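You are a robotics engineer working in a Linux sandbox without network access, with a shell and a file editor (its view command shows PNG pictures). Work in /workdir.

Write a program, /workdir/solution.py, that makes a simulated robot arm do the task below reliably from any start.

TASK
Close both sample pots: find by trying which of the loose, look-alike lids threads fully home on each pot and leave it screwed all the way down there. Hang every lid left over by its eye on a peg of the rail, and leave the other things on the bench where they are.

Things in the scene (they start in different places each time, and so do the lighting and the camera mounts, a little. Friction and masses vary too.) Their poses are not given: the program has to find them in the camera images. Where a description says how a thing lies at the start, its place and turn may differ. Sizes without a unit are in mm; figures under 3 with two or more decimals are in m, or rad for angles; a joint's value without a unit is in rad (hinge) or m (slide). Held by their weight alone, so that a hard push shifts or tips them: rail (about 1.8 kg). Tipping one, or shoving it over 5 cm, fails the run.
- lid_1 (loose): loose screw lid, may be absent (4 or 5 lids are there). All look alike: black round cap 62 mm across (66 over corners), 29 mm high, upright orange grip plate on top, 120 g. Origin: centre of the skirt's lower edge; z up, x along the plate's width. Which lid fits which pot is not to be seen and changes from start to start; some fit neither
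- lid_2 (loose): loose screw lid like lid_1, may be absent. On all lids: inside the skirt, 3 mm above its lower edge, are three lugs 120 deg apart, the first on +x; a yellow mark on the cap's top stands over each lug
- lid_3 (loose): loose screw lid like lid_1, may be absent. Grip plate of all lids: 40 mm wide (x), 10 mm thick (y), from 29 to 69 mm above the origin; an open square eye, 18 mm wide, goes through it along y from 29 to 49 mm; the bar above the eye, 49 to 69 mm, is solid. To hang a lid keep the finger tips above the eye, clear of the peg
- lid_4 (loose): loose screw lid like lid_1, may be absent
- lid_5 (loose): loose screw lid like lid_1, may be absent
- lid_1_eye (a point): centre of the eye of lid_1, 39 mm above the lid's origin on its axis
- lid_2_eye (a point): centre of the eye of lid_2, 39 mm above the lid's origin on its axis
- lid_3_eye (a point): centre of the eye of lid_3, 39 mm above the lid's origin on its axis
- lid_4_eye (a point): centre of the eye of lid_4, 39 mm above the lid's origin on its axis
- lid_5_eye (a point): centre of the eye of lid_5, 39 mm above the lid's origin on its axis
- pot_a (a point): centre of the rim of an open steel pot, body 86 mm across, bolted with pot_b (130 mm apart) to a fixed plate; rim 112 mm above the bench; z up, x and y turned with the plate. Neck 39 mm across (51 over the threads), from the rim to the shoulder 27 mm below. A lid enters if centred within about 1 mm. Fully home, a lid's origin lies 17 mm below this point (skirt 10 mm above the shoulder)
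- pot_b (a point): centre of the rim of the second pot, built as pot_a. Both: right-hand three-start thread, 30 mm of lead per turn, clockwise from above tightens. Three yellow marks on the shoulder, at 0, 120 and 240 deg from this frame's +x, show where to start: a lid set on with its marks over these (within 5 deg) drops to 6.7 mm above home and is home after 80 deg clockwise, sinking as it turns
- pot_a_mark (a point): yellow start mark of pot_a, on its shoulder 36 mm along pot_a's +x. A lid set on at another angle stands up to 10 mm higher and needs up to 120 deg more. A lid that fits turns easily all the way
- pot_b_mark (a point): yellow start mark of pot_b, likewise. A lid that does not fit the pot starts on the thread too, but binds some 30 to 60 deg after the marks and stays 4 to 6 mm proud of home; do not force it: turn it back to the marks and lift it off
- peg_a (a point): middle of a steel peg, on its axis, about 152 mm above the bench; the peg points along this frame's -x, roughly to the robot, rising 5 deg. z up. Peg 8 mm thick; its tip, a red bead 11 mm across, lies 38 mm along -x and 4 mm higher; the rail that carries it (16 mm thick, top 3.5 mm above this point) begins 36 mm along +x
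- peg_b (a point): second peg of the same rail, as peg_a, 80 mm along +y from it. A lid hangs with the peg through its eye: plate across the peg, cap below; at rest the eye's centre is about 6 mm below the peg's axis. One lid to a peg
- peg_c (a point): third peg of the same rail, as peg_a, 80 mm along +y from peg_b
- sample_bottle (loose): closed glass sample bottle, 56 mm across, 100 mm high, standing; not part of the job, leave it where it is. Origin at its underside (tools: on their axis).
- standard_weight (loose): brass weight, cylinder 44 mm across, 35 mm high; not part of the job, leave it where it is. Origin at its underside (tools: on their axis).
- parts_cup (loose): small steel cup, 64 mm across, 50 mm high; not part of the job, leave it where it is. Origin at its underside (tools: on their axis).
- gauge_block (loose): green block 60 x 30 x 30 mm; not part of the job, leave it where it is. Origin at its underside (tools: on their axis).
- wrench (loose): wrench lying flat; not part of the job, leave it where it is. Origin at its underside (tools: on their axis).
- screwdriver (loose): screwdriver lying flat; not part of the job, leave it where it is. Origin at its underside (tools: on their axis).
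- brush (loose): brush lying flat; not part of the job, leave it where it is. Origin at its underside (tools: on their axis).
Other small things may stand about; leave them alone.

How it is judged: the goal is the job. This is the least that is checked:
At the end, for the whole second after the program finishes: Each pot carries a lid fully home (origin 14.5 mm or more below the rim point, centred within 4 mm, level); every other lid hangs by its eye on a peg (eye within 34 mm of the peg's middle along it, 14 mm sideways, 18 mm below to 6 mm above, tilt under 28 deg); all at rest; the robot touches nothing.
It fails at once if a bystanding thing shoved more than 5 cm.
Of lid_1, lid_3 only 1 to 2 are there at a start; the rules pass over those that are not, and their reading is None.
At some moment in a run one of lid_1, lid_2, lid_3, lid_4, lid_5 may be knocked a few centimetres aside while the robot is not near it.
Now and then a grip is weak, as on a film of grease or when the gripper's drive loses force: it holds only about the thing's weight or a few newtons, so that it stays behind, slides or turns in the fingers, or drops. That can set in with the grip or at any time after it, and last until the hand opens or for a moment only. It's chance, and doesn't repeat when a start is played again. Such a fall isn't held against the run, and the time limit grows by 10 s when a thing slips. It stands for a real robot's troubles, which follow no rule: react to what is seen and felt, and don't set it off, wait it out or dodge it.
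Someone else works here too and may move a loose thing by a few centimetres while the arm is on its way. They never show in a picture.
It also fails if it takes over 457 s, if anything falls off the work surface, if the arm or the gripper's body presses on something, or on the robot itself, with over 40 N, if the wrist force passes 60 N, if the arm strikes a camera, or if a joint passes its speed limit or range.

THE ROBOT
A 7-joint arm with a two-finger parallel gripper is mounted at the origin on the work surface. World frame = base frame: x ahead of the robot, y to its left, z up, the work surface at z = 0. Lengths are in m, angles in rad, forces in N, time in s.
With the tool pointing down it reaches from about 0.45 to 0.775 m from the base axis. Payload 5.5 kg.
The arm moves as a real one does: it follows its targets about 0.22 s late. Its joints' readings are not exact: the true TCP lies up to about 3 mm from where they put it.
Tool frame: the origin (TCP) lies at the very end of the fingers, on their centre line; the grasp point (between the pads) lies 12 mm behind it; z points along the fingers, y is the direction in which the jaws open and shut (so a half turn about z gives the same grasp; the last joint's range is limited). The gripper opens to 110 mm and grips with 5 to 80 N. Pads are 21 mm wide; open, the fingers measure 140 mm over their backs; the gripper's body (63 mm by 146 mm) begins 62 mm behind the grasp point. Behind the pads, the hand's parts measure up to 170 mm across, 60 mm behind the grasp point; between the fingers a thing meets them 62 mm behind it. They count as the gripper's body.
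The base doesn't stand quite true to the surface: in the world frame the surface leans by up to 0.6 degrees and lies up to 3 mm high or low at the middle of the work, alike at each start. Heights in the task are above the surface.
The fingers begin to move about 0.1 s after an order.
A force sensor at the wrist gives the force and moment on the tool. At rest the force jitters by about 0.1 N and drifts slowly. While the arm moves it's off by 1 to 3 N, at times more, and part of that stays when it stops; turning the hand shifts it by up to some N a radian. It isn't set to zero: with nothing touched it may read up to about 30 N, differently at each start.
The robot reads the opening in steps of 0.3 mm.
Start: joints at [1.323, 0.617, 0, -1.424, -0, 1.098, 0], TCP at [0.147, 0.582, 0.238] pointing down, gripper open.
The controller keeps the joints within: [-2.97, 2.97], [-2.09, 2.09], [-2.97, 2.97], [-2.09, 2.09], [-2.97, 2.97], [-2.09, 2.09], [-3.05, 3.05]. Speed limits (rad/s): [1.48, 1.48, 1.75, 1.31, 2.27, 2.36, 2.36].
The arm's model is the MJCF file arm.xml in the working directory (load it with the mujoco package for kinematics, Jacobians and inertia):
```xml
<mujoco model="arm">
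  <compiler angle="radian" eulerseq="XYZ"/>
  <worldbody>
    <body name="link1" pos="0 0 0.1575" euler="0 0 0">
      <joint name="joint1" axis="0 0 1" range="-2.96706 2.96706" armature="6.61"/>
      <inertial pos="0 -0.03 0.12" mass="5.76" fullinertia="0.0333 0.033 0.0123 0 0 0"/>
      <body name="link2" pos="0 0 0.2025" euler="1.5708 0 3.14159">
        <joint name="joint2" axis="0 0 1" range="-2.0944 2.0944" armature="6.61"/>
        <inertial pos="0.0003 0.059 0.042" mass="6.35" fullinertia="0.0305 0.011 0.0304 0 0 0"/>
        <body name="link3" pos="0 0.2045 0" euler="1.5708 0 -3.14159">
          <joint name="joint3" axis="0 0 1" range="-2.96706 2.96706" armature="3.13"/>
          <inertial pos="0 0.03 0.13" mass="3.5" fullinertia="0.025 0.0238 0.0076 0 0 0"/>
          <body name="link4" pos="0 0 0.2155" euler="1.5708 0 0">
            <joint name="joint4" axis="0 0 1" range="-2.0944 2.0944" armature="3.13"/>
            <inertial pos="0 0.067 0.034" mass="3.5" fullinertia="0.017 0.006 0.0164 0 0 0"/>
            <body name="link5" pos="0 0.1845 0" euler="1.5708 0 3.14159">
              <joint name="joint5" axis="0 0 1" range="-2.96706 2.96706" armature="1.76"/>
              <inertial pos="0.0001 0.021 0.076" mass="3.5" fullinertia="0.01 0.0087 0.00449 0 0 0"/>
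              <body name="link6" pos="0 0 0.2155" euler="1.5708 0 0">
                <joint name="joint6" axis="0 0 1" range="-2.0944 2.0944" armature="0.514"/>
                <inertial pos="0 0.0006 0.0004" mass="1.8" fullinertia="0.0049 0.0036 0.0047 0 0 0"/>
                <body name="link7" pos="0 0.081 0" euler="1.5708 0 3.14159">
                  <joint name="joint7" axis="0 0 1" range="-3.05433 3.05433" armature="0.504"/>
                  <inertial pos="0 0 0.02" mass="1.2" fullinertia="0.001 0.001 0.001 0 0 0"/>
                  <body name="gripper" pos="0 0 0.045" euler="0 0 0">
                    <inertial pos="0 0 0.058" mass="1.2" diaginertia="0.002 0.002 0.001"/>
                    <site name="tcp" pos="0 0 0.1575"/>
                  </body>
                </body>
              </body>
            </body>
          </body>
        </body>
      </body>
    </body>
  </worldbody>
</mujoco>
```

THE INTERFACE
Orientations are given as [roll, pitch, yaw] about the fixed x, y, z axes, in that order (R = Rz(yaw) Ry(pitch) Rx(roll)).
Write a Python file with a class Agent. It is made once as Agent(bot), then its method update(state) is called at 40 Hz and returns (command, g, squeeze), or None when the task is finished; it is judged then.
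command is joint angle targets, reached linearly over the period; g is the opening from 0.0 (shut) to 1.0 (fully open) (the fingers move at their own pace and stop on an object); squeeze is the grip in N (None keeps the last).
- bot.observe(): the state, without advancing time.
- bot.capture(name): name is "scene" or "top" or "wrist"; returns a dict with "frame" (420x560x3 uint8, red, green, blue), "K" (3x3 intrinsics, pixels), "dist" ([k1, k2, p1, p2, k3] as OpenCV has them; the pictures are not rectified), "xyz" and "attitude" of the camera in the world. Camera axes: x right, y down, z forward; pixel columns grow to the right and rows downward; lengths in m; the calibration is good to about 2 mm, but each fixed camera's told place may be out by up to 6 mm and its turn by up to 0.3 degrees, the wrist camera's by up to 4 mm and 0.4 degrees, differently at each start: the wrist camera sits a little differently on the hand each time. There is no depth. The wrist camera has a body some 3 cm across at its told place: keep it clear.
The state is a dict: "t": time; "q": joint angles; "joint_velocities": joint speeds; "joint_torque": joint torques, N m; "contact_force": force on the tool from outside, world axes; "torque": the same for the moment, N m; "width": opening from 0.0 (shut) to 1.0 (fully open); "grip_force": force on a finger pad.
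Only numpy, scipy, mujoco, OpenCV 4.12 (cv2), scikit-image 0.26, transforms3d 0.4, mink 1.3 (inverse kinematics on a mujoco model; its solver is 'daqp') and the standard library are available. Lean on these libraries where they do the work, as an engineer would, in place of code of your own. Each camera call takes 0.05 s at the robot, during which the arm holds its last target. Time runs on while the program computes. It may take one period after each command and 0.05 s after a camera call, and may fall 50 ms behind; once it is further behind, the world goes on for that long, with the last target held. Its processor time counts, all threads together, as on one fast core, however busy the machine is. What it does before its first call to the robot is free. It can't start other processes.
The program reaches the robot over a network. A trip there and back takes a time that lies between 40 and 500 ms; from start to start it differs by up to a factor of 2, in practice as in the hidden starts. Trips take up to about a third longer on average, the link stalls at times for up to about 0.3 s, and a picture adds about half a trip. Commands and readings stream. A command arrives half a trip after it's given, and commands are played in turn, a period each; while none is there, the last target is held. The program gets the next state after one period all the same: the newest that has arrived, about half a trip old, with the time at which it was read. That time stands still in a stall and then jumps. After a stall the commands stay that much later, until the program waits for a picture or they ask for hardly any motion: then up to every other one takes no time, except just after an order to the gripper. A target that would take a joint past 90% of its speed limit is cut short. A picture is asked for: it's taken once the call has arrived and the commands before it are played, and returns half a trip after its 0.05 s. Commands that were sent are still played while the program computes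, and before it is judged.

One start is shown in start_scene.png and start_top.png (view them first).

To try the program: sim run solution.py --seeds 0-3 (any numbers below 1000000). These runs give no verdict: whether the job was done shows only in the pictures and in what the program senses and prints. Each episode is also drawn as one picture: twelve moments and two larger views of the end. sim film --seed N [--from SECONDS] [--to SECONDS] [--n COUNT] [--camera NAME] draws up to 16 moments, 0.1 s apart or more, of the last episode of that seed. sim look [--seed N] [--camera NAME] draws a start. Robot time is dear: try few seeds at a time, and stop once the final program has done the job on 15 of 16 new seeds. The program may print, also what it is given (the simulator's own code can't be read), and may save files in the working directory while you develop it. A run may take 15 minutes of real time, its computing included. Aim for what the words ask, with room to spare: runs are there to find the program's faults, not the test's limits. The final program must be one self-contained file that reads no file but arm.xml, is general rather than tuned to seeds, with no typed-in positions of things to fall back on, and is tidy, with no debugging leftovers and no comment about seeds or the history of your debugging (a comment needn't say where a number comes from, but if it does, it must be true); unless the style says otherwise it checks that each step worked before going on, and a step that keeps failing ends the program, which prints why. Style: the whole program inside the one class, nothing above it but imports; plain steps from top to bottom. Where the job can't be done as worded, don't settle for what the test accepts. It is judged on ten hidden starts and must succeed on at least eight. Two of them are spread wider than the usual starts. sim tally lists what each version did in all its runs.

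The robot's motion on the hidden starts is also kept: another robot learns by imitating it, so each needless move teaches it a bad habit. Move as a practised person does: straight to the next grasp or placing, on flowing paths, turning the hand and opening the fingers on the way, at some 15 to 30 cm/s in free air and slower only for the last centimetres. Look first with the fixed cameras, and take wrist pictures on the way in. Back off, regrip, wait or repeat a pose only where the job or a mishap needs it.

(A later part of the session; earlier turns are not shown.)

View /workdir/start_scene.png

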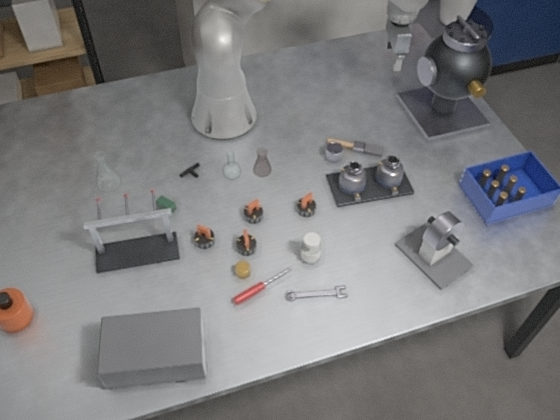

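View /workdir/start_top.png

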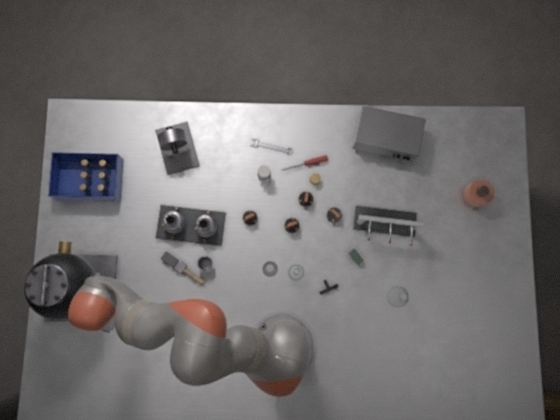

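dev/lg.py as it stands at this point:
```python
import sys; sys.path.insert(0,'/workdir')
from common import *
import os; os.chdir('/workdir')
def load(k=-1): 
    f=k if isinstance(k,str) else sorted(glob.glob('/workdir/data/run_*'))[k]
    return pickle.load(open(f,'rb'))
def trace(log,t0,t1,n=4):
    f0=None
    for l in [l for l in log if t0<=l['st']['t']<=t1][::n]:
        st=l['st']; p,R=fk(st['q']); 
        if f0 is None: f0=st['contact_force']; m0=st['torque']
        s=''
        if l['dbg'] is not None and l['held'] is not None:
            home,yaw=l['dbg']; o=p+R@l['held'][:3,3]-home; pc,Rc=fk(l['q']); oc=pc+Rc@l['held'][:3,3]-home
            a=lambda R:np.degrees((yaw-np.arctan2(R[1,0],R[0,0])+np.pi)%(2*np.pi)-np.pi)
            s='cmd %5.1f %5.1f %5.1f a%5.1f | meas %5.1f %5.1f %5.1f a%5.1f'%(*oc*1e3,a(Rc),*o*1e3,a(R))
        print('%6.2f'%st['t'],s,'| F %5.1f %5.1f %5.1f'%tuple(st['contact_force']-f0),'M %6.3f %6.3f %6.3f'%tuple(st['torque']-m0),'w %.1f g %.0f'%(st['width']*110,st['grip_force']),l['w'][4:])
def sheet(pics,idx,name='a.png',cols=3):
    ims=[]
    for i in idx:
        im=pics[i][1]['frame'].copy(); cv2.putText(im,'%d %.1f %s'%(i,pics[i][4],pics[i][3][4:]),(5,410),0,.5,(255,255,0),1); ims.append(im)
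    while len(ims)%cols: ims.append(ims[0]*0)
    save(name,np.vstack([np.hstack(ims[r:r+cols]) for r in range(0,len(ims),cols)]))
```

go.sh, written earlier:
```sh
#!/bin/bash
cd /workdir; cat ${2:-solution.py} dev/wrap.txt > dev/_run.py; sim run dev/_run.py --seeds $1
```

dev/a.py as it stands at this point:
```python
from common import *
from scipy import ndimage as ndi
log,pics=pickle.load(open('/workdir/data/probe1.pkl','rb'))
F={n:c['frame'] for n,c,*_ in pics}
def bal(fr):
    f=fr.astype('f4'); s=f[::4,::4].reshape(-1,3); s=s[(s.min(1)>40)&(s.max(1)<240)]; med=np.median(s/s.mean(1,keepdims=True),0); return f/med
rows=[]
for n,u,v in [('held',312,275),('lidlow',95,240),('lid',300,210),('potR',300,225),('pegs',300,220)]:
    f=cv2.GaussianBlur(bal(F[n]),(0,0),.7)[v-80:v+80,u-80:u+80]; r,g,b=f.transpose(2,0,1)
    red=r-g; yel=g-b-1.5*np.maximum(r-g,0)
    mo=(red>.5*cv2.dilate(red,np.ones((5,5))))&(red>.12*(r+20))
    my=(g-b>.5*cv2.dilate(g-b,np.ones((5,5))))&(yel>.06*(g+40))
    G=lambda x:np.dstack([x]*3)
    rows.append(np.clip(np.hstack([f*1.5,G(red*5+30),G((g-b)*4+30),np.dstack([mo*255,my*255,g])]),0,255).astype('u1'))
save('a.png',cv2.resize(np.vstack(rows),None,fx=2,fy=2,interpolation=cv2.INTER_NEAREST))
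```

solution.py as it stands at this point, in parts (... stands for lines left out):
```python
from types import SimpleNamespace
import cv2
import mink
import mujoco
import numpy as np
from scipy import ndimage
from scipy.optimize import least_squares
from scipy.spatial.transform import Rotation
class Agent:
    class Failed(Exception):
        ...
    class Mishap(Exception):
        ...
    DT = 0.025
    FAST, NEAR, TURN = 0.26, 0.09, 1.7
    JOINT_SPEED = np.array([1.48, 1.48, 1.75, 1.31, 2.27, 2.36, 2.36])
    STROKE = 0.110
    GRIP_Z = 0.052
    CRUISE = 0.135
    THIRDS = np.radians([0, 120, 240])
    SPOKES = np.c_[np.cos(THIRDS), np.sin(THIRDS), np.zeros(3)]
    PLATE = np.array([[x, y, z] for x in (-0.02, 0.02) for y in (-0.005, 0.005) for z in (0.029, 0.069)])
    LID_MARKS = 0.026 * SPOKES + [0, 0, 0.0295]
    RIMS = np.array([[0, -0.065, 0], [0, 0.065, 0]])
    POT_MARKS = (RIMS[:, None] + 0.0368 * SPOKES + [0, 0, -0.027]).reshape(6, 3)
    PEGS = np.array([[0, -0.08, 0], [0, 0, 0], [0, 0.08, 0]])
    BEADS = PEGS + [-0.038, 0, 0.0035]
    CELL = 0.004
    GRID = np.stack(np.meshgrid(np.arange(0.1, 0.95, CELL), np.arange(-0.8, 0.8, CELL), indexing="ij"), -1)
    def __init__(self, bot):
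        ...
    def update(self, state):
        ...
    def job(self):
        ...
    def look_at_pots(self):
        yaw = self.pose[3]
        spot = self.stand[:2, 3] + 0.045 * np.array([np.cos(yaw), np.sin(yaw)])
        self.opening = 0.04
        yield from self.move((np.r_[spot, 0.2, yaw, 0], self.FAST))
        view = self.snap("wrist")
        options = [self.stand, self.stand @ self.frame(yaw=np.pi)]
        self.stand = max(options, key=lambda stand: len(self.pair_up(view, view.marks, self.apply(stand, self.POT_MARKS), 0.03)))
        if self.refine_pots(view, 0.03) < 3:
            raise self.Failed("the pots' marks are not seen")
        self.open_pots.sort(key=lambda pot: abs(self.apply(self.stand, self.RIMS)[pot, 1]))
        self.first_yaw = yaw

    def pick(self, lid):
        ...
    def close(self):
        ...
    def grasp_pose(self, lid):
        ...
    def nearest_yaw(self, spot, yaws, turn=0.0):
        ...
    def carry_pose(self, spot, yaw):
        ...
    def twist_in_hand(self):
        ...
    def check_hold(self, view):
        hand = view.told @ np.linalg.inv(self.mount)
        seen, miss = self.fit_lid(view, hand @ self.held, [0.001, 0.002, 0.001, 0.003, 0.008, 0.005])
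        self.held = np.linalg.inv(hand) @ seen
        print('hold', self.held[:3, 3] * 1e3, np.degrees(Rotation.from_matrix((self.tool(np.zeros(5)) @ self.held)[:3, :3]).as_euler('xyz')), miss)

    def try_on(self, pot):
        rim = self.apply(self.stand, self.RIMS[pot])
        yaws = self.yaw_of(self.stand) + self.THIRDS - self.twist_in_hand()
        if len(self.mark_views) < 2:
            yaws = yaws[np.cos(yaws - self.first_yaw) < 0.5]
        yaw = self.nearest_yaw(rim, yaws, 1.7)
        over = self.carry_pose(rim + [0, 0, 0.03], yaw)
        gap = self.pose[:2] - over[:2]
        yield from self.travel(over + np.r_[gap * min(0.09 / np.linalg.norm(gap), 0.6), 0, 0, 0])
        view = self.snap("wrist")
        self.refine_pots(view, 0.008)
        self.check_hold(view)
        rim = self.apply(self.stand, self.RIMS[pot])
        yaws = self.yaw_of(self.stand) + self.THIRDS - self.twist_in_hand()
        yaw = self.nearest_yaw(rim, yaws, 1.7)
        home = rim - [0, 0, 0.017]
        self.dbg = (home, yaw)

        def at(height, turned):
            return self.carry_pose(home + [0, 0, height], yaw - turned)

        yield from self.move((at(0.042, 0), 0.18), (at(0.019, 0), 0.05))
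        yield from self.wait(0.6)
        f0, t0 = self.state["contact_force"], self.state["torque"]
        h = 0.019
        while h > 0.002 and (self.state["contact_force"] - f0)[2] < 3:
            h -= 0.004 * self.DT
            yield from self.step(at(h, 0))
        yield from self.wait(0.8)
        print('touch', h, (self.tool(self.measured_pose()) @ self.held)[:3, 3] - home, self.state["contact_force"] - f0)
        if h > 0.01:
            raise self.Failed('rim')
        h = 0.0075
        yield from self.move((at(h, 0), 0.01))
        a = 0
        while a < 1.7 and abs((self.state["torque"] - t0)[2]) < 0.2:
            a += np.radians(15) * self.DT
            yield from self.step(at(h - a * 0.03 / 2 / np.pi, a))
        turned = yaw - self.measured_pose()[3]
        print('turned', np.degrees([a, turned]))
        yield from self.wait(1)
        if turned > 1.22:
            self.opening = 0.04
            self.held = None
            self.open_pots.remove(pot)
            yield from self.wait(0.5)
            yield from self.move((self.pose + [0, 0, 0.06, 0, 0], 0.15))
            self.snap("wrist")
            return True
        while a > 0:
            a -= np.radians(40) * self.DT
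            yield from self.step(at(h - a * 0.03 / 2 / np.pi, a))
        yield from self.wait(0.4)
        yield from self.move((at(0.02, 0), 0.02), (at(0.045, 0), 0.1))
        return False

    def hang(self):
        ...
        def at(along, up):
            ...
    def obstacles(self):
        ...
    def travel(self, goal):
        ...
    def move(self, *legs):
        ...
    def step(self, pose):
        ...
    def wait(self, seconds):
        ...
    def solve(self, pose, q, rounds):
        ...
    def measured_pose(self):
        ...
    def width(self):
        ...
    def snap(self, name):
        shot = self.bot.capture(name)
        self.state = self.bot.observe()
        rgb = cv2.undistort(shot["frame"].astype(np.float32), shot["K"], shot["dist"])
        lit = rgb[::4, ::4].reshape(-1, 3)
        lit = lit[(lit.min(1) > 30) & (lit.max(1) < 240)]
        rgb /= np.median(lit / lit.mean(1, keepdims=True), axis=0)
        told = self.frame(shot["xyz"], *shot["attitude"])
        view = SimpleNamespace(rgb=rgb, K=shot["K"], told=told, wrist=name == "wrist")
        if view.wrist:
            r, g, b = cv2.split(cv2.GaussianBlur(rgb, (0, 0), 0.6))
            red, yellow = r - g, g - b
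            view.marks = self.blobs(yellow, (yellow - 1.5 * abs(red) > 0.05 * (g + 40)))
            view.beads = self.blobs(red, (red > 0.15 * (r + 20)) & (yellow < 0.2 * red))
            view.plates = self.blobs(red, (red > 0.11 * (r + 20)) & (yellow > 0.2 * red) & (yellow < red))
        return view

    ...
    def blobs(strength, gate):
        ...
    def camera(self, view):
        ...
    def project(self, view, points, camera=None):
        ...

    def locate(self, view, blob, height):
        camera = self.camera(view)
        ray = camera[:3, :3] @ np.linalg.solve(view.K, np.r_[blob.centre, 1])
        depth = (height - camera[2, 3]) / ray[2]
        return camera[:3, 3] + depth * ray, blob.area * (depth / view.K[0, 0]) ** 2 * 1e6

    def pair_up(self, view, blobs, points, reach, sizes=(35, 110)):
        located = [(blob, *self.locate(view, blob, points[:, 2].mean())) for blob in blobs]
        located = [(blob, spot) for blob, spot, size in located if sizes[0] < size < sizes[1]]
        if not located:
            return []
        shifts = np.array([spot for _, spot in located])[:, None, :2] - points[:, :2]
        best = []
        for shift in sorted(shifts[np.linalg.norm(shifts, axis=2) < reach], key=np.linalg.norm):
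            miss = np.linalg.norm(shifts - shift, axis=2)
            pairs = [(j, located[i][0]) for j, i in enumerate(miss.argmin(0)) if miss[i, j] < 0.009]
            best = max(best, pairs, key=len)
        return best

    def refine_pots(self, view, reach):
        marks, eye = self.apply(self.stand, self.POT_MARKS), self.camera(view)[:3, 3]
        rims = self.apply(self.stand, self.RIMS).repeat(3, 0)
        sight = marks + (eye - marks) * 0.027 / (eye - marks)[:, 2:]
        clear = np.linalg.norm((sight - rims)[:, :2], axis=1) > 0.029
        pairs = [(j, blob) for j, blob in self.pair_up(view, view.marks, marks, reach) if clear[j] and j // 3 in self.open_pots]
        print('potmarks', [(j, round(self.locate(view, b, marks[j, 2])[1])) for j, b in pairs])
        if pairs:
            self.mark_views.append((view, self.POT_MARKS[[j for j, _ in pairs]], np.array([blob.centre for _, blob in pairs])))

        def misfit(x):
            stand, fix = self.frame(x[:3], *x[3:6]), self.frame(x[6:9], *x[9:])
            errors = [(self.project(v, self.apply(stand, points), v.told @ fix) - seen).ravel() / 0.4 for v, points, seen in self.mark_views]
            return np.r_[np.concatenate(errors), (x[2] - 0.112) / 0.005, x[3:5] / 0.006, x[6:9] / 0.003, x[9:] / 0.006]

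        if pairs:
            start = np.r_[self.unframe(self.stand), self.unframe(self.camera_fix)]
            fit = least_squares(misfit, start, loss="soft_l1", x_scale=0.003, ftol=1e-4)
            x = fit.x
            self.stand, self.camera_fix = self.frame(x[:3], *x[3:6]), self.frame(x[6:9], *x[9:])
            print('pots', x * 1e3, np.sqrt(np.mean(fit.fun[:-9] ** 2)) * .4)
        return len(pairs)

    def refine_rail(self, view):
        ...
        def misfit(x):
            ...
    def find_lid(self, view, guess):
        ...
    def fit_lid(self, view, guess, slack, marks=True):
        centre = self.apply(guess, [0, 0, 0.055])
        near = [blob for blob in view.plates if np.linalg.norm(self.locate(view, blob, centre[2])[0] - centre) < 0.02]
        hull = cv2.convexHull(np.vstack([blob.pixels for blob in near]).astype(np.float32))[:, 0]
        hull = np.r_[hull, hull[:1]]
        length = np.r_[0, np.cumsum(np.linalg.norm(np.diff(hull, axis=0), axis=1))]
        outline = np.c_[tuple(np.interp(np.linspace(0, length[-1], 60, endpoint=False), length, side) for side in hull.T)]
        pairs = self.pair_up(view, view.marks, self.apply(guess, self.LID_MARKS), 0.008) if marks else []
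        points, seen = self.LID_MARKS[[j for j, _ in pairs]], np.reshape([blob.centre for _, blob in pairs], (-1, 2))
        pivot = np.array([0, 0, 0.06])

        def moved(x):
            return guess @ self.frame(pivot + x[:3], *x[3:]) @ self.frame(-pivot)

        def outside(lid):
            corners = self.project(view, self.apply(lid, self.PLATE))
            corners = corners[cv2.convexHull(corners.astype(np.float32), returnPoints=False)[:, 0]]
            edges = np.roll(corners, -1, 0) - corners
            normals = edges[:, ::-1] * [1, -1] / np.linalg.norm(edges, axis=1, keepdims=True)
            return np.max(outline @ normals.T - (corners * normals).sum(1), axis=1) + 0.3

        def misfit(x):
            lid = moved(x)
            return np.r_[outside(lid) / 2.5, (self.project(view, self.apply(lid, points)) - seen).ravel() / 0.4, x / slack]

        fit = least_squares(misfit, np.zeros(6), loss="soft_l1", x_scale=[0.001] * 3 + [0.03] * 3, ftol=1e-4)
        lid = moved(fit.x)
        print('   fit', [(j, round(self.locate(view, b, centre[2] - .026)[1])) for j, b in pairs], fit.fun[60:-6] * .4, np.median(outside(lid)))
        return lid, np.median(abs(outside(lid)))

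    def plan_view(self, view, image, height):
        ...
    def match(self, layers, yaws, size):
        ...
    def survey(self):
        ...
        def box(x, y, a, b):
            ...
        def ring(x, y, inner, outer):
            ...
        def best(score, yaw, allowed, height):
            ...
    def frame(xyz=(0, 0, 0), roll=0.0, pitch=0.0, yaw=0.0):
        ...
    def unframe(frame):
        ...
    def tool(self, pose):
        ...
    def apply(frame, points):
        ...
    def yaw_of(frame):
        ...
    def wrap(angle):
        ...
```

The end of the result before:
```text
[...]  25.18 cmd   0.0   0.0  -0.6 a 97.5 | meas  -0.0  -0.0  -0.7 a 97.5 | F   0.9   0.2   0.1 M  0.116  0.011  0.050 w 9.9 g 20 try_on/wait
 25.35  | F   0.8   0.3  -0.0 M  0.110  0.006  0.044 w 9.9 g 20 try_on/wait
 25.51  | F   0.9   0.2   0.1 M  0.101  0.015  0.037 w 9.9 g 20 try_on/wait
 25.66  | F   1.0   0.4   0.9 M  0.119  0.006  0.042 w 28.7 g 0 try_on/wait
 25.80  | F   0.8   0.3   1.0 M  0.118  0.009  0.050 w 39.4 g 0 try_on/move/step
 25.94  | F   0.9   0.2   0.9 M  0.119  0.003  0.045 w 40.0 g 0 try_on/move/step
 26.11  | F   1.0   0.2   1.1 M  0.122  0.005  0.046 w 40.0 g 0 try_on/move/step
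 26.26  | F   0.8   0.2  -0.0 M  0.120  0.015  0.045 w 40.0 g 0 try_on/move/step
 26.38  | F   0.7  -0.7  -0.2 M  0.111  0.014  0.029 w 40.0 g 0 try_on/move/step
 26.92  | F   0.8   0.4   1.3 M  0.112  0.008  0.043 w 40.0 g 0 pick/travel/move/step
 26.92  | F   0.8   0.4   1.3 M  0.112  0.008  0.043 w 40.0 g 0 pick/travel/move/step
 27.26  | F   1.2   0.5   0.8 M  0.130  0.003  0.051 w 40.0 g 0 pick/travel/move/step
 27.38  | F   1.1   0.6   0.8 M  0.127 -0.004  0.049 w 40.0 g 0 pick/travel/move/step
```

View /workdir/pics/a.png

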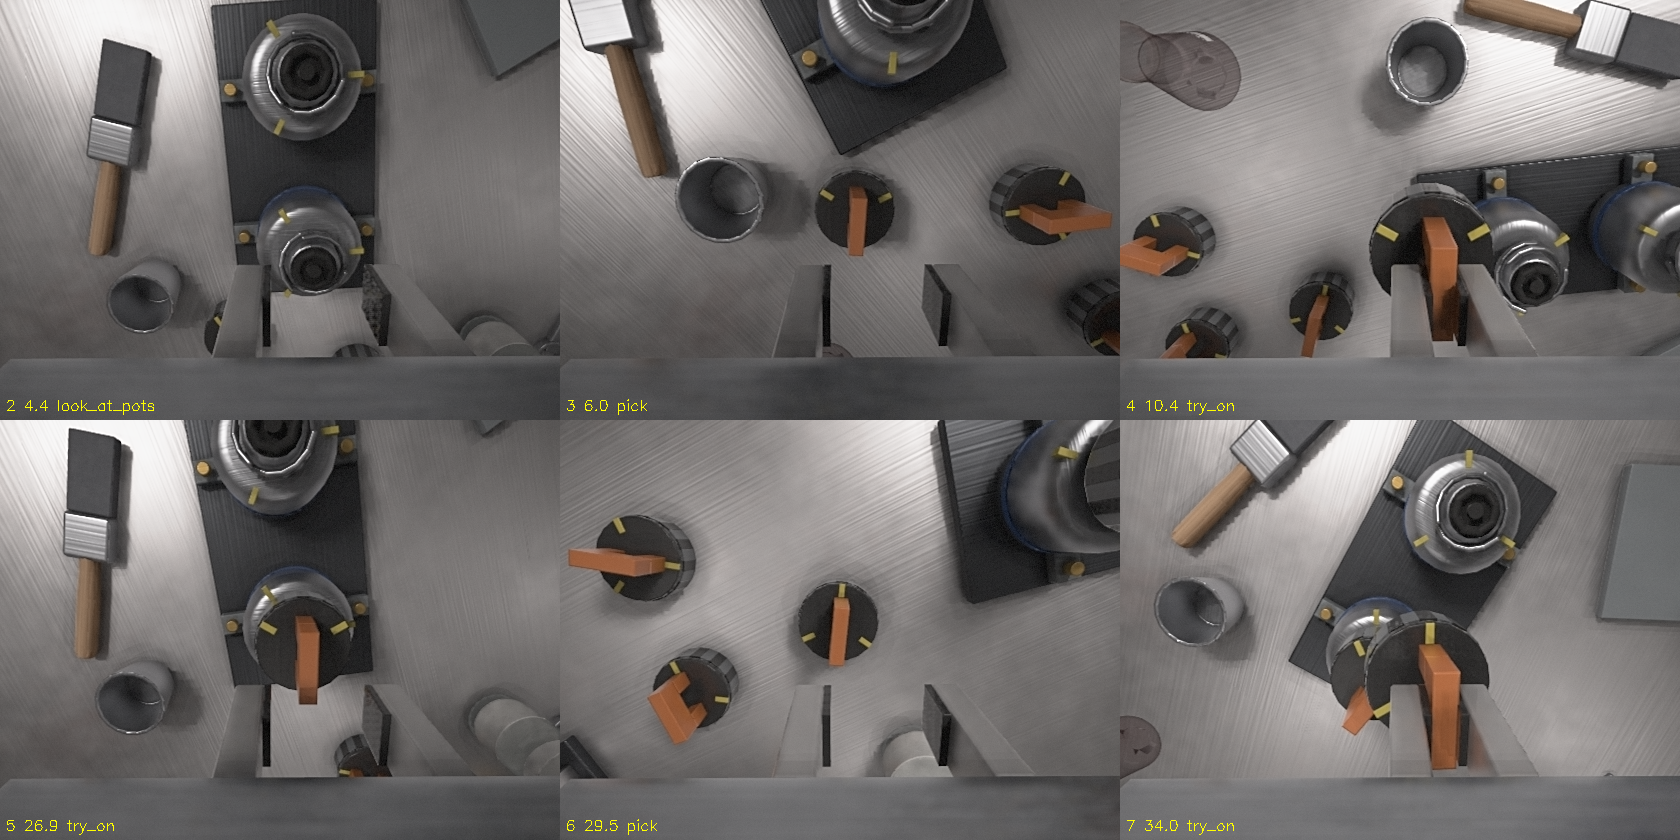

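```bash
cd /workdir; python - <<'E'
s=open('solution.py').read()
s=s.replace("""            view.marks = self.blobs(yellow, (yellow - 1.5 * abs(red) > 0.05 * (g + 40)))
""","""            pure = yellow - 1.8 * abs(red)
            view.pot_marks = self.blobs(pure, pure > 0.04 * (g + 40))
            view.marks = self.blobs(yellow - 0.45 * red, yellow - 1.2 * abs(red) > 0.04 * (g + 40))
""")
s=s.replace("view.marks, self.apply(stand","view.pot_marks, self.apply(stand").replace("view.marks, marks, reach","view.pot_marks, marks, reach")
open('solution.py','w').write(s)
E
cd dev; cat > b.py <<'E'
from lg import *
from solution import Agent
from scipy.optimize import least_squares
log,pics=load(0); trace(log,35.5,37.2,5)
_,p1=pickle.load(open('/workdir/data/probe1.pkl','rb'))
shots=[c for n,c,*_ in p1 if 'pot' in n]+[pics[i][1] for i in (2,3,4,5,7)]
class Bot:
    def capture(s,n): return s.c
    def observe(s): return None
b=Bot(); a=Agent(b); a.stand=a.frame([.5365,.322,.112],yaw=-.197)
for c in shots:
    b.c=c; v=a.snap('wrist'); a.refine_pots(v,.015)
def res(x):
    st,fix=a.frame(x[:3],*x[3:6]),a.frame(x[6:9],*x[9:12]); out=[]
    for v,P,uv in a.mark_views:
        c=np.c_[0*P[:,0],np.sign(P[:,1])*.065,P[:,2]]; Q=c+(P-c)*(1+x[12]/.0368)+np.c_[0*P[:,0],np.sign(P[:,1])*x[14],0*P[:,0]]
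        p=a.project(v,a.apply(st,Q),v.told@fix); p=(p-v.K[:2,2])*(1+x[13])+v.K[:2,2]; out.append((p-uv).ravel()/.3)
    return np.r_[np.concatenate(out),(x[2]-.112)/.005,x[3:5]/.006,x[6:9]/.003,x[9:12]/.006,x[12]/.002,x[13]/.01,x[14]/1e-5]
f=least_squares(res,np.r_[a.unframe(a.stand),a.unframe(a.camera_fix),0,0,0],loss='soft_l1',x_scale=.003)
print(f.x*1e3); print(np.sqrt(np.diag(np.linalg.inv(f.jac.T@f.jac)))*1e3); k=0
for v,P,uv in a.mark_views: print((f.fun[k:k+2*len(P)]*.3).round(2)); k+=2*len(P)
E
python b.py
```

```text
 35.50 cmd  -0.0  -0.0  19.0 a  0.0 | meas   0.5   0.1  25.9 a -0.0 | F   0.0   0.0   0.0 M  0.000  0.000  0.000 w 9.9 g 20 try_on/wait
 35.62 cmd  -0.0  -0.0  19.0 a  0.0 | meas   0.5   0.3  22.5 a -0.0 | F   0.3   0.8  -0.6 M  0.155 -0.003 -0.012 w 9.9 g 20 try_on/wait
 35.75 cmd  -0.0  -0.0  19.0 a  0.0 | meas   0.5   0.4  21.2 a -0.0 | F  -0.1   1.0  -0.7 M  0.182  0.025  0.001 w 9.9 g 20 try_on/wait
 35.88 cmd  -0.0  -0.0  19.0 a  0.0 | meas   0.5   0.5  20.7 a -0.0 | F  -0.5   0.9  -0.7 M  0.191  0.038  0.001 w 9.9 g 20 try_on/wait
 36.00 cmd  -0.0  -0.0  18.6 a  0.0 | meas   0.5   0.5  20.7 a -0.0 | F  -0.7   0.6   1.2 M  0.132  0.099 -0.006 w 9.9 g 20 try_on/step
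 36.12 cmd  -0.0  -0.0  18.1 a  0.0 | meas   0.5   0.5  20.7 a -0.0 | F  -0.6   0.5   1.4 M  0.127  0.106 -0.003 w 9.9 g 20 try_on/step
 36.25 cmd  -0.0  -0.0  17.6 a  0.0 | meas   0.5   0.5  20.6 a -0.0 | F  -0.6   0.5   1.5 M  0.119  0.102  0.003 w 9.9 g 20 try_on/step
 36.38 cmd  -0.0  -0.0  17.3 a  0.0 | meas   0.5   0.5  20.6 a -0.0 | F  -0.2   0.8   1.5 M  0.185  0.023 -0.002 w 9.9 g 20 try_on/wait
 36.48 cmd  -0.0  -0.0  17.3 a  0.0 | meas   0.5   0.5  20.2 a -0.0 | F   0.0   1.2  -0.7 M  0.236  0.019 -0.000 w 9.9 g 20 try_on/wait
 36.62 cmd  -0.0  -0.0  17.3 a  0.0 | meas   0.5   0.5  19.7 a -0.0 | F  -0.1   1.5  -0.8 M  0.260  0.002 -0.002 w 9.9 g 20 try_on/wait
 36.75 cmd  -0.0  -0.0  17.3 a  0.0 | meas   0.5   0.5  19.3 a -0.0 | F  -1.2   0.6   3.7 M  0.122  0.194 -0.002 w 9.9 g 20 try_on/wait
 36.85 cmd  -0.0  -0.0  17.3 a  0.0 | meas   0.5   0.5  19.1 a -0.0 | F  -0.9   0.8   3.3 M  0.155  0.158  0.008 w 9.9 g 20 try_on/wait
 37.00 cmd  -0.0  -0.0  17.3 a  0.0 | meas   0.5   0.5  19.1 a -0.0 | F  -0.9   0.8   3.9 M  0.144  0.173  0.006 w 9.9 g 20 try_on/wait
 37.09 cmd  -0.0  -0.0  17.3 a  0.0 | meas   0.5   0.5  19.1 a -0.0 | F  -0.9   0.7   3.9 M  0.146  0.185  0.000 w 9.9 g 20 try_on/wait
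potmarks [(0, 56), (1, 55), (3, 48), (4, 49), (5, 47)]
pots [ 534.344   319.9833  111.3919    0.919    -0.6533 -183.2446    0.0001    0.0583   -0.2099   -1.1051    0.4236    0.117 ] 0.23808766297224
potmarks [(0, 55), (1, 56), (3, 50), (4, 48), (5, 49)]
pots [ 534.0817  320.3311  111.3543    1.2863   -1.001  -184.4362   -0.3061   -0.0635   -0.2589   -1.4961    0.0564    0.4409] 0.20102123783733528
potmarks [(0, 45), (1, 47), (3, 48), (5, 47)]
pots [ 536.2358  324.4931  111.2193    1.6351   -0.7573 -189.9182   -2.8957   -3.7777   -0.9943   -0.9795   -1.6269    4.9804] 0.18537576873776634
potmarks [(0, 47), (1, 48), (3, 47), (5, 46)]
pots [ 536.7605  322.6181  111.2444    0.6257   -0.1352 -193.9492   -0.868    -3.553    -0.9653   -0.3669   -2.2589    9.0279] 0.19944911436205898
potmarks [(1, 42), (3, 51), (5, 50)]
pots [ 536.8312  322.6522  111.3491   -0.3533    0.5003 -194.4701   -0.9928   -3.1978   -0.8888    1.2046   -1.6395    9.3202] 0.2700547098698841
potmarks [(0, 47), (3, 50), (5, 46)]
pots [ 536.8376  322.6776  111.3396   -0.1152    0.0548 -194.717    -0.9177   -3.2309   -0.8974    1.2376   -1.9409    9.5109] 0.2573803252268418
potmarks [(0, 51), (1, 52), (3, 46), (4, 53), (5, 47)]
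pots [ 536.8116  322.6587  111.321    -0.764    -0.5176 -194.2828   -0.9571   -3.202    -0.8967    1.2746   -1.6368    9.5445] 0.2612526718107863
potmarks [(2, 46)]
pots [ 536.8461  322.6093  111.2382    1.6692   -1.6157 -196.3014   -0.5479   -2.8355   -0.8962    3.0624   -3.2115   10.7818] 0.26932032403885353
potmarks [(1, 59), (5, 52)]
pots [ 536.5651  322.4938  111.2936   -0.2206   -7.1236 -196.6475   -1.8104   -2.7802   -0.875     2.4478    1.8004   12.247 ] 0.3877776693816062
potmarks [(0, 87), (1, 66), (3, 50), (5, 47)]
pots [ 536.5986  322.4449  111.3078   -0.068    -6.5603 -197.1881   -1.8281   -2.7075   -0.84      2.8032    1.9791   12.5841] 0.8734569352945661
potmarks [(1, 54), (3, 46), (4, 55), (5, 46)]
pots [ 536.5947  322.4452  111.2926   -0.2066   -7.8516 -197.4083   -1.8189   -2.5852   -0.8203    3.3814    1.9866   12.8843] 0.8302231339050272
[ 536.5712  322.4844  111.493    -0.9236   -9.3234 -197.387    -1.8112   -2.4916   -0.7217    3.6373    1.9525   12.9345    0.0319   -1.1886   -0.0015]
[0.1762 0.1511 2.8019 3.3897 5.3133 1.3471 0.5327 0.8883 2.613  2.0294 1.9348 1.2227 0.0488 4.3686 0.0101]
[-0.43  0.53  0.01 -0.18 -0.43 -0.01 -0.25 -0.43 -0.15 -0.09]
[-0.21  0.2  -0.09 -0.14 -0.24 -0.   -0.36 -0.3  -0.15 -0.16]
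[ 0.45 -0.    0.28 -0.03  0.07 -0.05  0.03  0.02]
[-0.47  0.45 -0.16 -0.1  -0.41 -0.17 -0.28  0.4 ]
[ 1.25 -0.34  0.12  0.57  0.1   0.17]
[ 0.56 -0.1   0.07  0.01  0.12 -0.05]
[-0.32  0.51  0.08 -0.01 -0.16  0.    0.33 -0.19 -0.02  0.29]
[ 0.55 -0.01]
[0.26 0.89 1.33 0.73]
[ 5.91 -1.41 -1.64 -2.56  0.09 -0.07  0.02  0.42]
[ 0.03 -0.08 -0.11 -0.23  0.38 -0.02 -0.14  0.19]
```

```bash
cd /workdir/dev; cat > b.py <<'E'
from lg import *
from solution import Agent
from scipy.optimize import least_squares
log,pics=load(0)
_,p1=pickle.load(open('/workdir/data/probe1.pkl','rb'))
class Bot:
    def capture(s,n): return s.c
    def observe(s): return None
b=Bot(); a=Agent(b); a.camera_fix=a.frame([-.001,-.0032,-.0009],.0012,-.0016,.0095)
V={}
for n,c,*_ in p1: b.c=c; V[n]=a.snap('wrist')
for i in (3,4,6): b.c=pics[i][1]; V[i]=a.snap('wrist')
g=a.frame([.5443,.073,-.003],yaw=2.6008)
tri={}
for n,v in V.items():
    P=a.apply(g,a.LID_MARKS); pr=a.pair_up(v,v.marks,P,.01,(40,60))
    for j,bl in pr: tri.setdefault(j,[]).append((v,bl.centre))
X={}
for j,o in tri.items():
    f=least_squares(lambda x:np.concatenate([a.project(v,x)-uv for v,uv in o]),a.apply(g,a.LID_MARKS)[j],loss='soft_l1',f_scale=.4,x_scale=.001); X[j]=f.x; print(j,len(o),f.x*1e3,f.fun.round(1))
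for i in X:
    for j in X:
        if i<j: print(np.linalg.norm(X[i]-X[j])/3**.5*1e3)
for n in ['lid','lidlow','lidat',3,6]:
    v=V[n]
    for g0 in [g,a.frame([.544,-.0567,0],yaw=0),a.frame([.4237,.16,0],yaw=.87)]:
        uv=a.project(v,g0[:3,3]+[0,0,.05])
        if not(60<uv[0]<500 and 50<uv[1]<300): continue
        print('--',n); l=a.find_lid(v,g0)
        l2,_=a.fit_lid(v,l,[.02,.02,.03,.001,.001,1],marks=False); print('   outline only z',l2[2,3])
E
python b.py
```

```text
0 6 [520.8799  87.6574  28.6395] [-0.   0.   0.   0.1 -0.1  0.2  0.7 -0.2  0.6 -0.5 -0.4  0.1]
2 11 [564.708   87.4871  30.2395] [-0.1  0.5 -0.  -0.3  0.1 -0.1  0.1  0.1  0.1  0.1  0.  -0.3  0.   0.6  0.1  0.6  1.1 -0.4  0.9 -0.2  0.7  0.1]
1 7 [541.8359  49.453   30.4147] [-0.  -0.2  0.1 -0.   0.   0.3  0.   0.3  0.2 -0.4  0.6 -0.2  0.2  0.3]
25.3212152565658
25.178573044001826
25.623912012091814
-- lid
   fit [] [] 0.05932084705715396
   fit [(1, 47), (2, 47)] [ 0.1314 -0.0159 -0.0405 -0.1578] 0.3328834858117659
lid [ 0.5443  0.073  -0.003   0.      0.      2.6008] [ 0.5423  0.0751 -0.0004  0.0011 -0.0001  2.5885] [ 0.5412  0.0764 -0.0025  0.0013 -0.0004  2.6002] 0.5127413426201628
   fit [] [] 0.10177712384679011
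   outline only z -0.0017318982319433698
-- lid
   fit [] [] 0.19305299565847917
   fit [(1, 52), (2, 49)] [ 0.3773 -0.0418 -0.2134 -0.0249] 0.3033798906050322
lid [ 0.544  -0.0567  0.      0.      0.      0.    ] [ 0.5432 -0.0587  0.0002 -0.0009 -0.      3.0735] [ 0.5422 -0.0588 -0.0025 -0.0017 -0.0002  3.0698] 0.3772806386515299
   fit [] [] 0.16386550155314977
   outline only z 0.0006321015954722023
-- lidlow
   fit [] [] -0.06395721220210931
   fit [(1, 43), (2, 43)] [ 0.0564 -0.0744  0.0254 -0.0918] 0.024223528548108664
lid [ 0.5443  0.073  -0.003   0.      0.      2.6008] [ 0.542   0.0759 -0.0012 -0.0001  0.0003  2.5961] [ 0.5412  0.0768 -0.0023  0.0004 -0.0002  2.5989] 0.339604667623189
   fit [] [] -0.0031626374572908955
   outline only z -0.002024801703247779
-- lidlow
   fit [] [] 0.240616591042982
   fit [(1, 47), (2, 45)] [ 0.2267  0.067  -0.3288 -0.1633] 0.5096606076322587
lid [ 0.544  -0.0567  0.      0.      0.      0.    ] [ 0.5436 -0.0584  0.0007 -0.0022 -0.0001  3.0649] [ 0.5423 -0.0587 -0.002  -0.0034 -0.0001  3.0669] 0.5173685951514813
   fit [] [] 0.1795093737952868
   outline only z 0.0011454690655162275
-- lidat
   fit [] [] 0.1546226835582189
   fit [(1, 45), (2, 43)] [ 0.2911  0.0601 -0.3495 -0.2107] 0.5003750844253034
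lid [ 0.544  -0.0567  0.      0.      0.      0.    ] [ 0.544  -0.0584  0.0008 -0.0021  0.0001  3.0669] [ 0.5423 -0.0586 -0.0019 -0.0055 -0.0003  3.0665] 0.5049492798425945
   fit [] [] 0.1418979956641408
   outline only z 0.0006923640885826074
-- 3
   fit [] [] 0.047726085869714996
   fit [(1, 47), (2, 49)] [ 0.1648 -0.0384 -0.2002 -0.0358] 0.18358701045308407
lid [0.4237 0.16   0.     0.     0.     0.87  ] [ 0.4255  0.1646 -0.0003 -0.0002 -0.0001 -2.2837] [ 0.425   0.1638 -0.0028 -0.0005 -0.0002 -2.2894] 0.30655166077852414
   fit [] [] 0.09601581324301661
   outline only z -0.0012576119271148767
-- 6
   fit [] [] 0.3570375608165534
   fit [(0, 49), (1, 45), (2, 44)] [ 0.075  -0.3607 -0.0048  0.0483  0.1278  0.2042] 0.39018426006485923
lid [ 0.5443  0.073  -0.003   0.      0.      2.6008] [ 0.5422  0.075  -0.0002  0.0019  0.0004  2.5884] [ 0.5433  0.0743 -0.0042  0.004  -0.0002  2.5917] 0.398060529167185
   fit [] [] 0.32238672928788786
   outline only z -0.0012114384583744933
-- 6
   fit [] [] 0.07619069684824636
   fit [(0, 51), (2, 51)] [-0.2348 -0.2522  0.338   0.1366] 0.30031904722333563
lid [ 0.544  -0.0567  0.      0.      0.      0.    ] [ 0.5435 -0.0597 -0.0003 -0.0005  0.0003  3.0665] [ 0.5443 -0.0616 -0.0031 -0.0009  0.0006  3.069 ] 0.32999412539842155
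   fit [] [] 0.11597616820030793
   outline only z -0.0008208818194290063
```

```bash
cd /workdir; python - <<'E'
s=open('solution.py').read()
s=s.replace("0.026 * SPOKES + [0, 0, 0.0295]","0.0254 * SPOKES + [0, 0, 0.030]")
s=s.replace("""        yaw = self.pose[3]
        spot = self.stand[:2, 3] + 0.045""","""        yaw = self.nearest_yaw(self.stand[:3, 3], [self.yaw_of(self.stand) + np.radians(170)])
        spot = self.stand[:2, 3] + 0.045""")
s=s.replace("""        if len(self.mark_views) < 2:
            yaws = yaws[np.cos(yaws - self.first_yaw) < 0.5]
        yaw = self.nearest_yaw(rim, yaws, 1.7)
""","""        back = self.pose[:2] - rim[:2]
        yaw = self.nearest_yaw(rim, yaws[[np.argmax(np.cos(yaws - np.arctan2(back[1], back[0])))]], 2.2)
""")
s=s.replace("""        yaw = self.nearest_yaw(rim, yaws, 1.7)
        home""","""        yaw = self.nearest_yaw(rim, yaws, 2.2)
        home""")
s=s.replace("        points, seen = self.LID_MARKS[[j","        if self.held is not None:\n            pairs = [(j, b) for j, b in pairs if self.apply(self.held, self.LID_MARKS[j])[0] < 0]\n        points, seen = self.LID_MARKS[[j")
s=s.replace("[0.001, 0.002, 0.001, 0.003, 0.008, 0.005]","[0.001, 0.002, 0.001, 0.001, 0.006, 0.003]")
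s=s.replace("sizes=(35, 110)","sizes=(38, 64)")
a=s.index("        yield from self.move((at(0.042, 0), 0.18)"); b=s.index("        turned = yaw - self.measured_pose()[3]")
s=s[:a]+'''        yield from self.move((at(0.045, 0), 0.18), (at(0.023, 0), 0.05))
        yield from self.wait(0.6)
        f0, t0 = self.state["contact_force"], self.state["torque"]
        h = 0.023
        while h > 0.0075 and (self.state["contact_force"] - f0)[2] < 4:
            h -= 0.005 * self.DT
            yield from self.step(at(h, 0))
        yield from self.wait(0.6)
        print('touch', h, (self.tool(self.measured_pose()) @ self.held)[:3, 3] - home, self.state["contact_force"] - f0)
        if h > 0.01:
            raise self.Failed('rim')
        a, sink = 0, True
        while a < 2.4 and abs((self.state["torque"] - t0)[2]) < 0.2:
            a += np.radians(20) * self.DT
            if sink:
                h -= np.radians(20) * self.DT * 0.03 / 2 / np.pi
            if sink and (self.state["contact_force"] - f0)[2] > 4:
                sink = False
                h = (self.tool(self.measured_pose()) @ self.held)[2, 3] - home[2]
                print('blocked', h, np.degrees(a))
            yield from self.step(at(h, a))
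'''+s[b:]
s=s.replace("yield from self.step(at(h - a * 0.03 / 2 / np.pi, a))","yield from self.step(at(max(h, 0.0075 - a * 0.03 / 2 / np.pi), a))").replace("turned > 1.22","h < 0.002")
open('solution.py','w').write(s)
E
dev/go.sh 0
```

```text
seed 0: ran (59.18 s, 1.13 s of it while the program computed)
  peaks (forces smoothed over 0.04 s; joint_speed as a share of its limit): {'wrist_N': 41.92, 'joint_speed': 0.74}
  printed:
    score 1.713078 1.0317428
    score 1.684384 0.6295197
    potmarks [(0, 56), (1, 53), (3, 48), (5, 45)]
    pots [ 533.8155  322.2178  111.4541    1.345     1.0868 -184.8506    0.0001    0.0524   -0.1886    1.198     1.2132    0.332 ] 0.120122214353236
       fit [] [] 0.17618059267877867
       fit [(1, 46), (2, 47)] [-0.185   0.0606  0.0049 -0.0537] 0.24335538580901356
    lid [0.428  0.164  0.     0.     0.     0.8727] [ 0.4244  0.1614  0.0001 -0.0011 -0.0001 -2.283 ] [ 0.4246  0.1615  0.0011 -0.0003 -0.     -2.2804] 0.31002804498799036
    held [0.    0.    0.052] 0.009860180995475113
    potmarks [(1, 54), (2, 47)]
    pots [ 535.7751  321.3566  111.2344    1.8346    0.1076 -184.1137    0.4339   -1.4556   -0.6621    3.3449    0.5939   -0.2336] 0.15715191812757903
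       fit [(1, 44), (2, 43)] [ 0.6669  0.1854  0.0903 -0.1387] 1.8486912799057107
    hold [-2.5351 -2.221  52.1478] [-0.0681 -0.0656  0.1738] 2.3440313415753193
    touch 0.007499999999999986 [0.     0.     0.0076] [ 0.2043 -0.3644  3.021 ]
    turned [126.5   115.889]
       fit [] [] 0.509003543343016
       fit [(1, 46), (2, 45)] [0.0381 0.0583 0.0099 0.021 ] 0.5045605303587479
    lid [ 0.544   0.08    0.      0.      0.     -0.3491] [ 0.5408  0.0739  0.0009 -0.0025  0.      2.5987] [ 0.5411  0.0739  0.0012 -0.0028  0.0003  2.6043] 0.5358137066731843
    held [-0.      0.0001  0.052 ] 0.009860180995475113
    potmarks [(3, 48), (5, 48)]
    pots [ 536.6077  322.0781  111.0989    1.929    -0.0923 -195.0472   -0.1115   -2.3985   -0.9005    3.1915   -3.0587    9.3671] 0.15210036674529717
       fit [(1, 40), (2, 39)] [ 3.1363 -0.4496  2.6309  0.048 ] -0.2978245467667591
    hold [ 4.9696 -2.3031 52.1898] [-0.1811 -0.2101  0.165 ] 2.1210126627298562
    touch 0.007499999999999986 [0.0014 0.0012 0.0095] [1.2292 1.3003 0.964 ]
    turned [13.      3.7679]
    rail [(0, 90), (1, 93)] [ 0.528  -0.316   0.152   0.0524] [ 0.5246 -0.3182  0.1512  0.0288] [ 0.03    0.0263 -0.0268 -0.0212 -0.1693 -0.4716]
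       fit [] [] 0.5909351601376358
    hold [ 5.225  -4.1478 52.2927] [-0.1877 -0.2652  0.2156] 1.5954079259724097
       fit [] [] 0.27178360923959416
       fit [(0, 55), (1, 48), (2, 42)] [ 0.0812 -0.3911  0.1249  0.1673 -0.0294  0.2278] 0.2537112809002508
    lid [ 0.44   -0.032   0.      0.      0.      1.0472] [ 0.4345 -0.0364 -0.0005  0.0013  0.0004  0.9494] [ 0.4342 -0.0367 -0.0027  0.0027 -0.0003  0.9511] 0.30114743247341663
    held [-0.      0.0001  0.052 ] 0.009860180995475113
    potmarks [(4, 56), (5, 48)]
    pots [ 536.6697  322.2544  111.1588    0.686    -0.3689 -196.1304   -0.5143   -2.2643   -0.8519    4.134    -2.3614   10.997 ] 0.18648269665344186
       fit [(0, 50)] [ 3.2702 -0.7463] 0.4141017871283054
    hold [ 3.6204 -1.9826 52.7923] [   0.1747    0.2963 -179.8291] 1.5842034085521135
    touch 0.020374999999999997 [0.0004 0.001  0.0223] [-1.6793  3.1906  6.3935]
    Stopped: rim
    saved /workdir/data/run_1799219778.04.pkl t 57.6417
seed 0 drawn, picture: /workdir/pics/film_27_0.png
1 run
```

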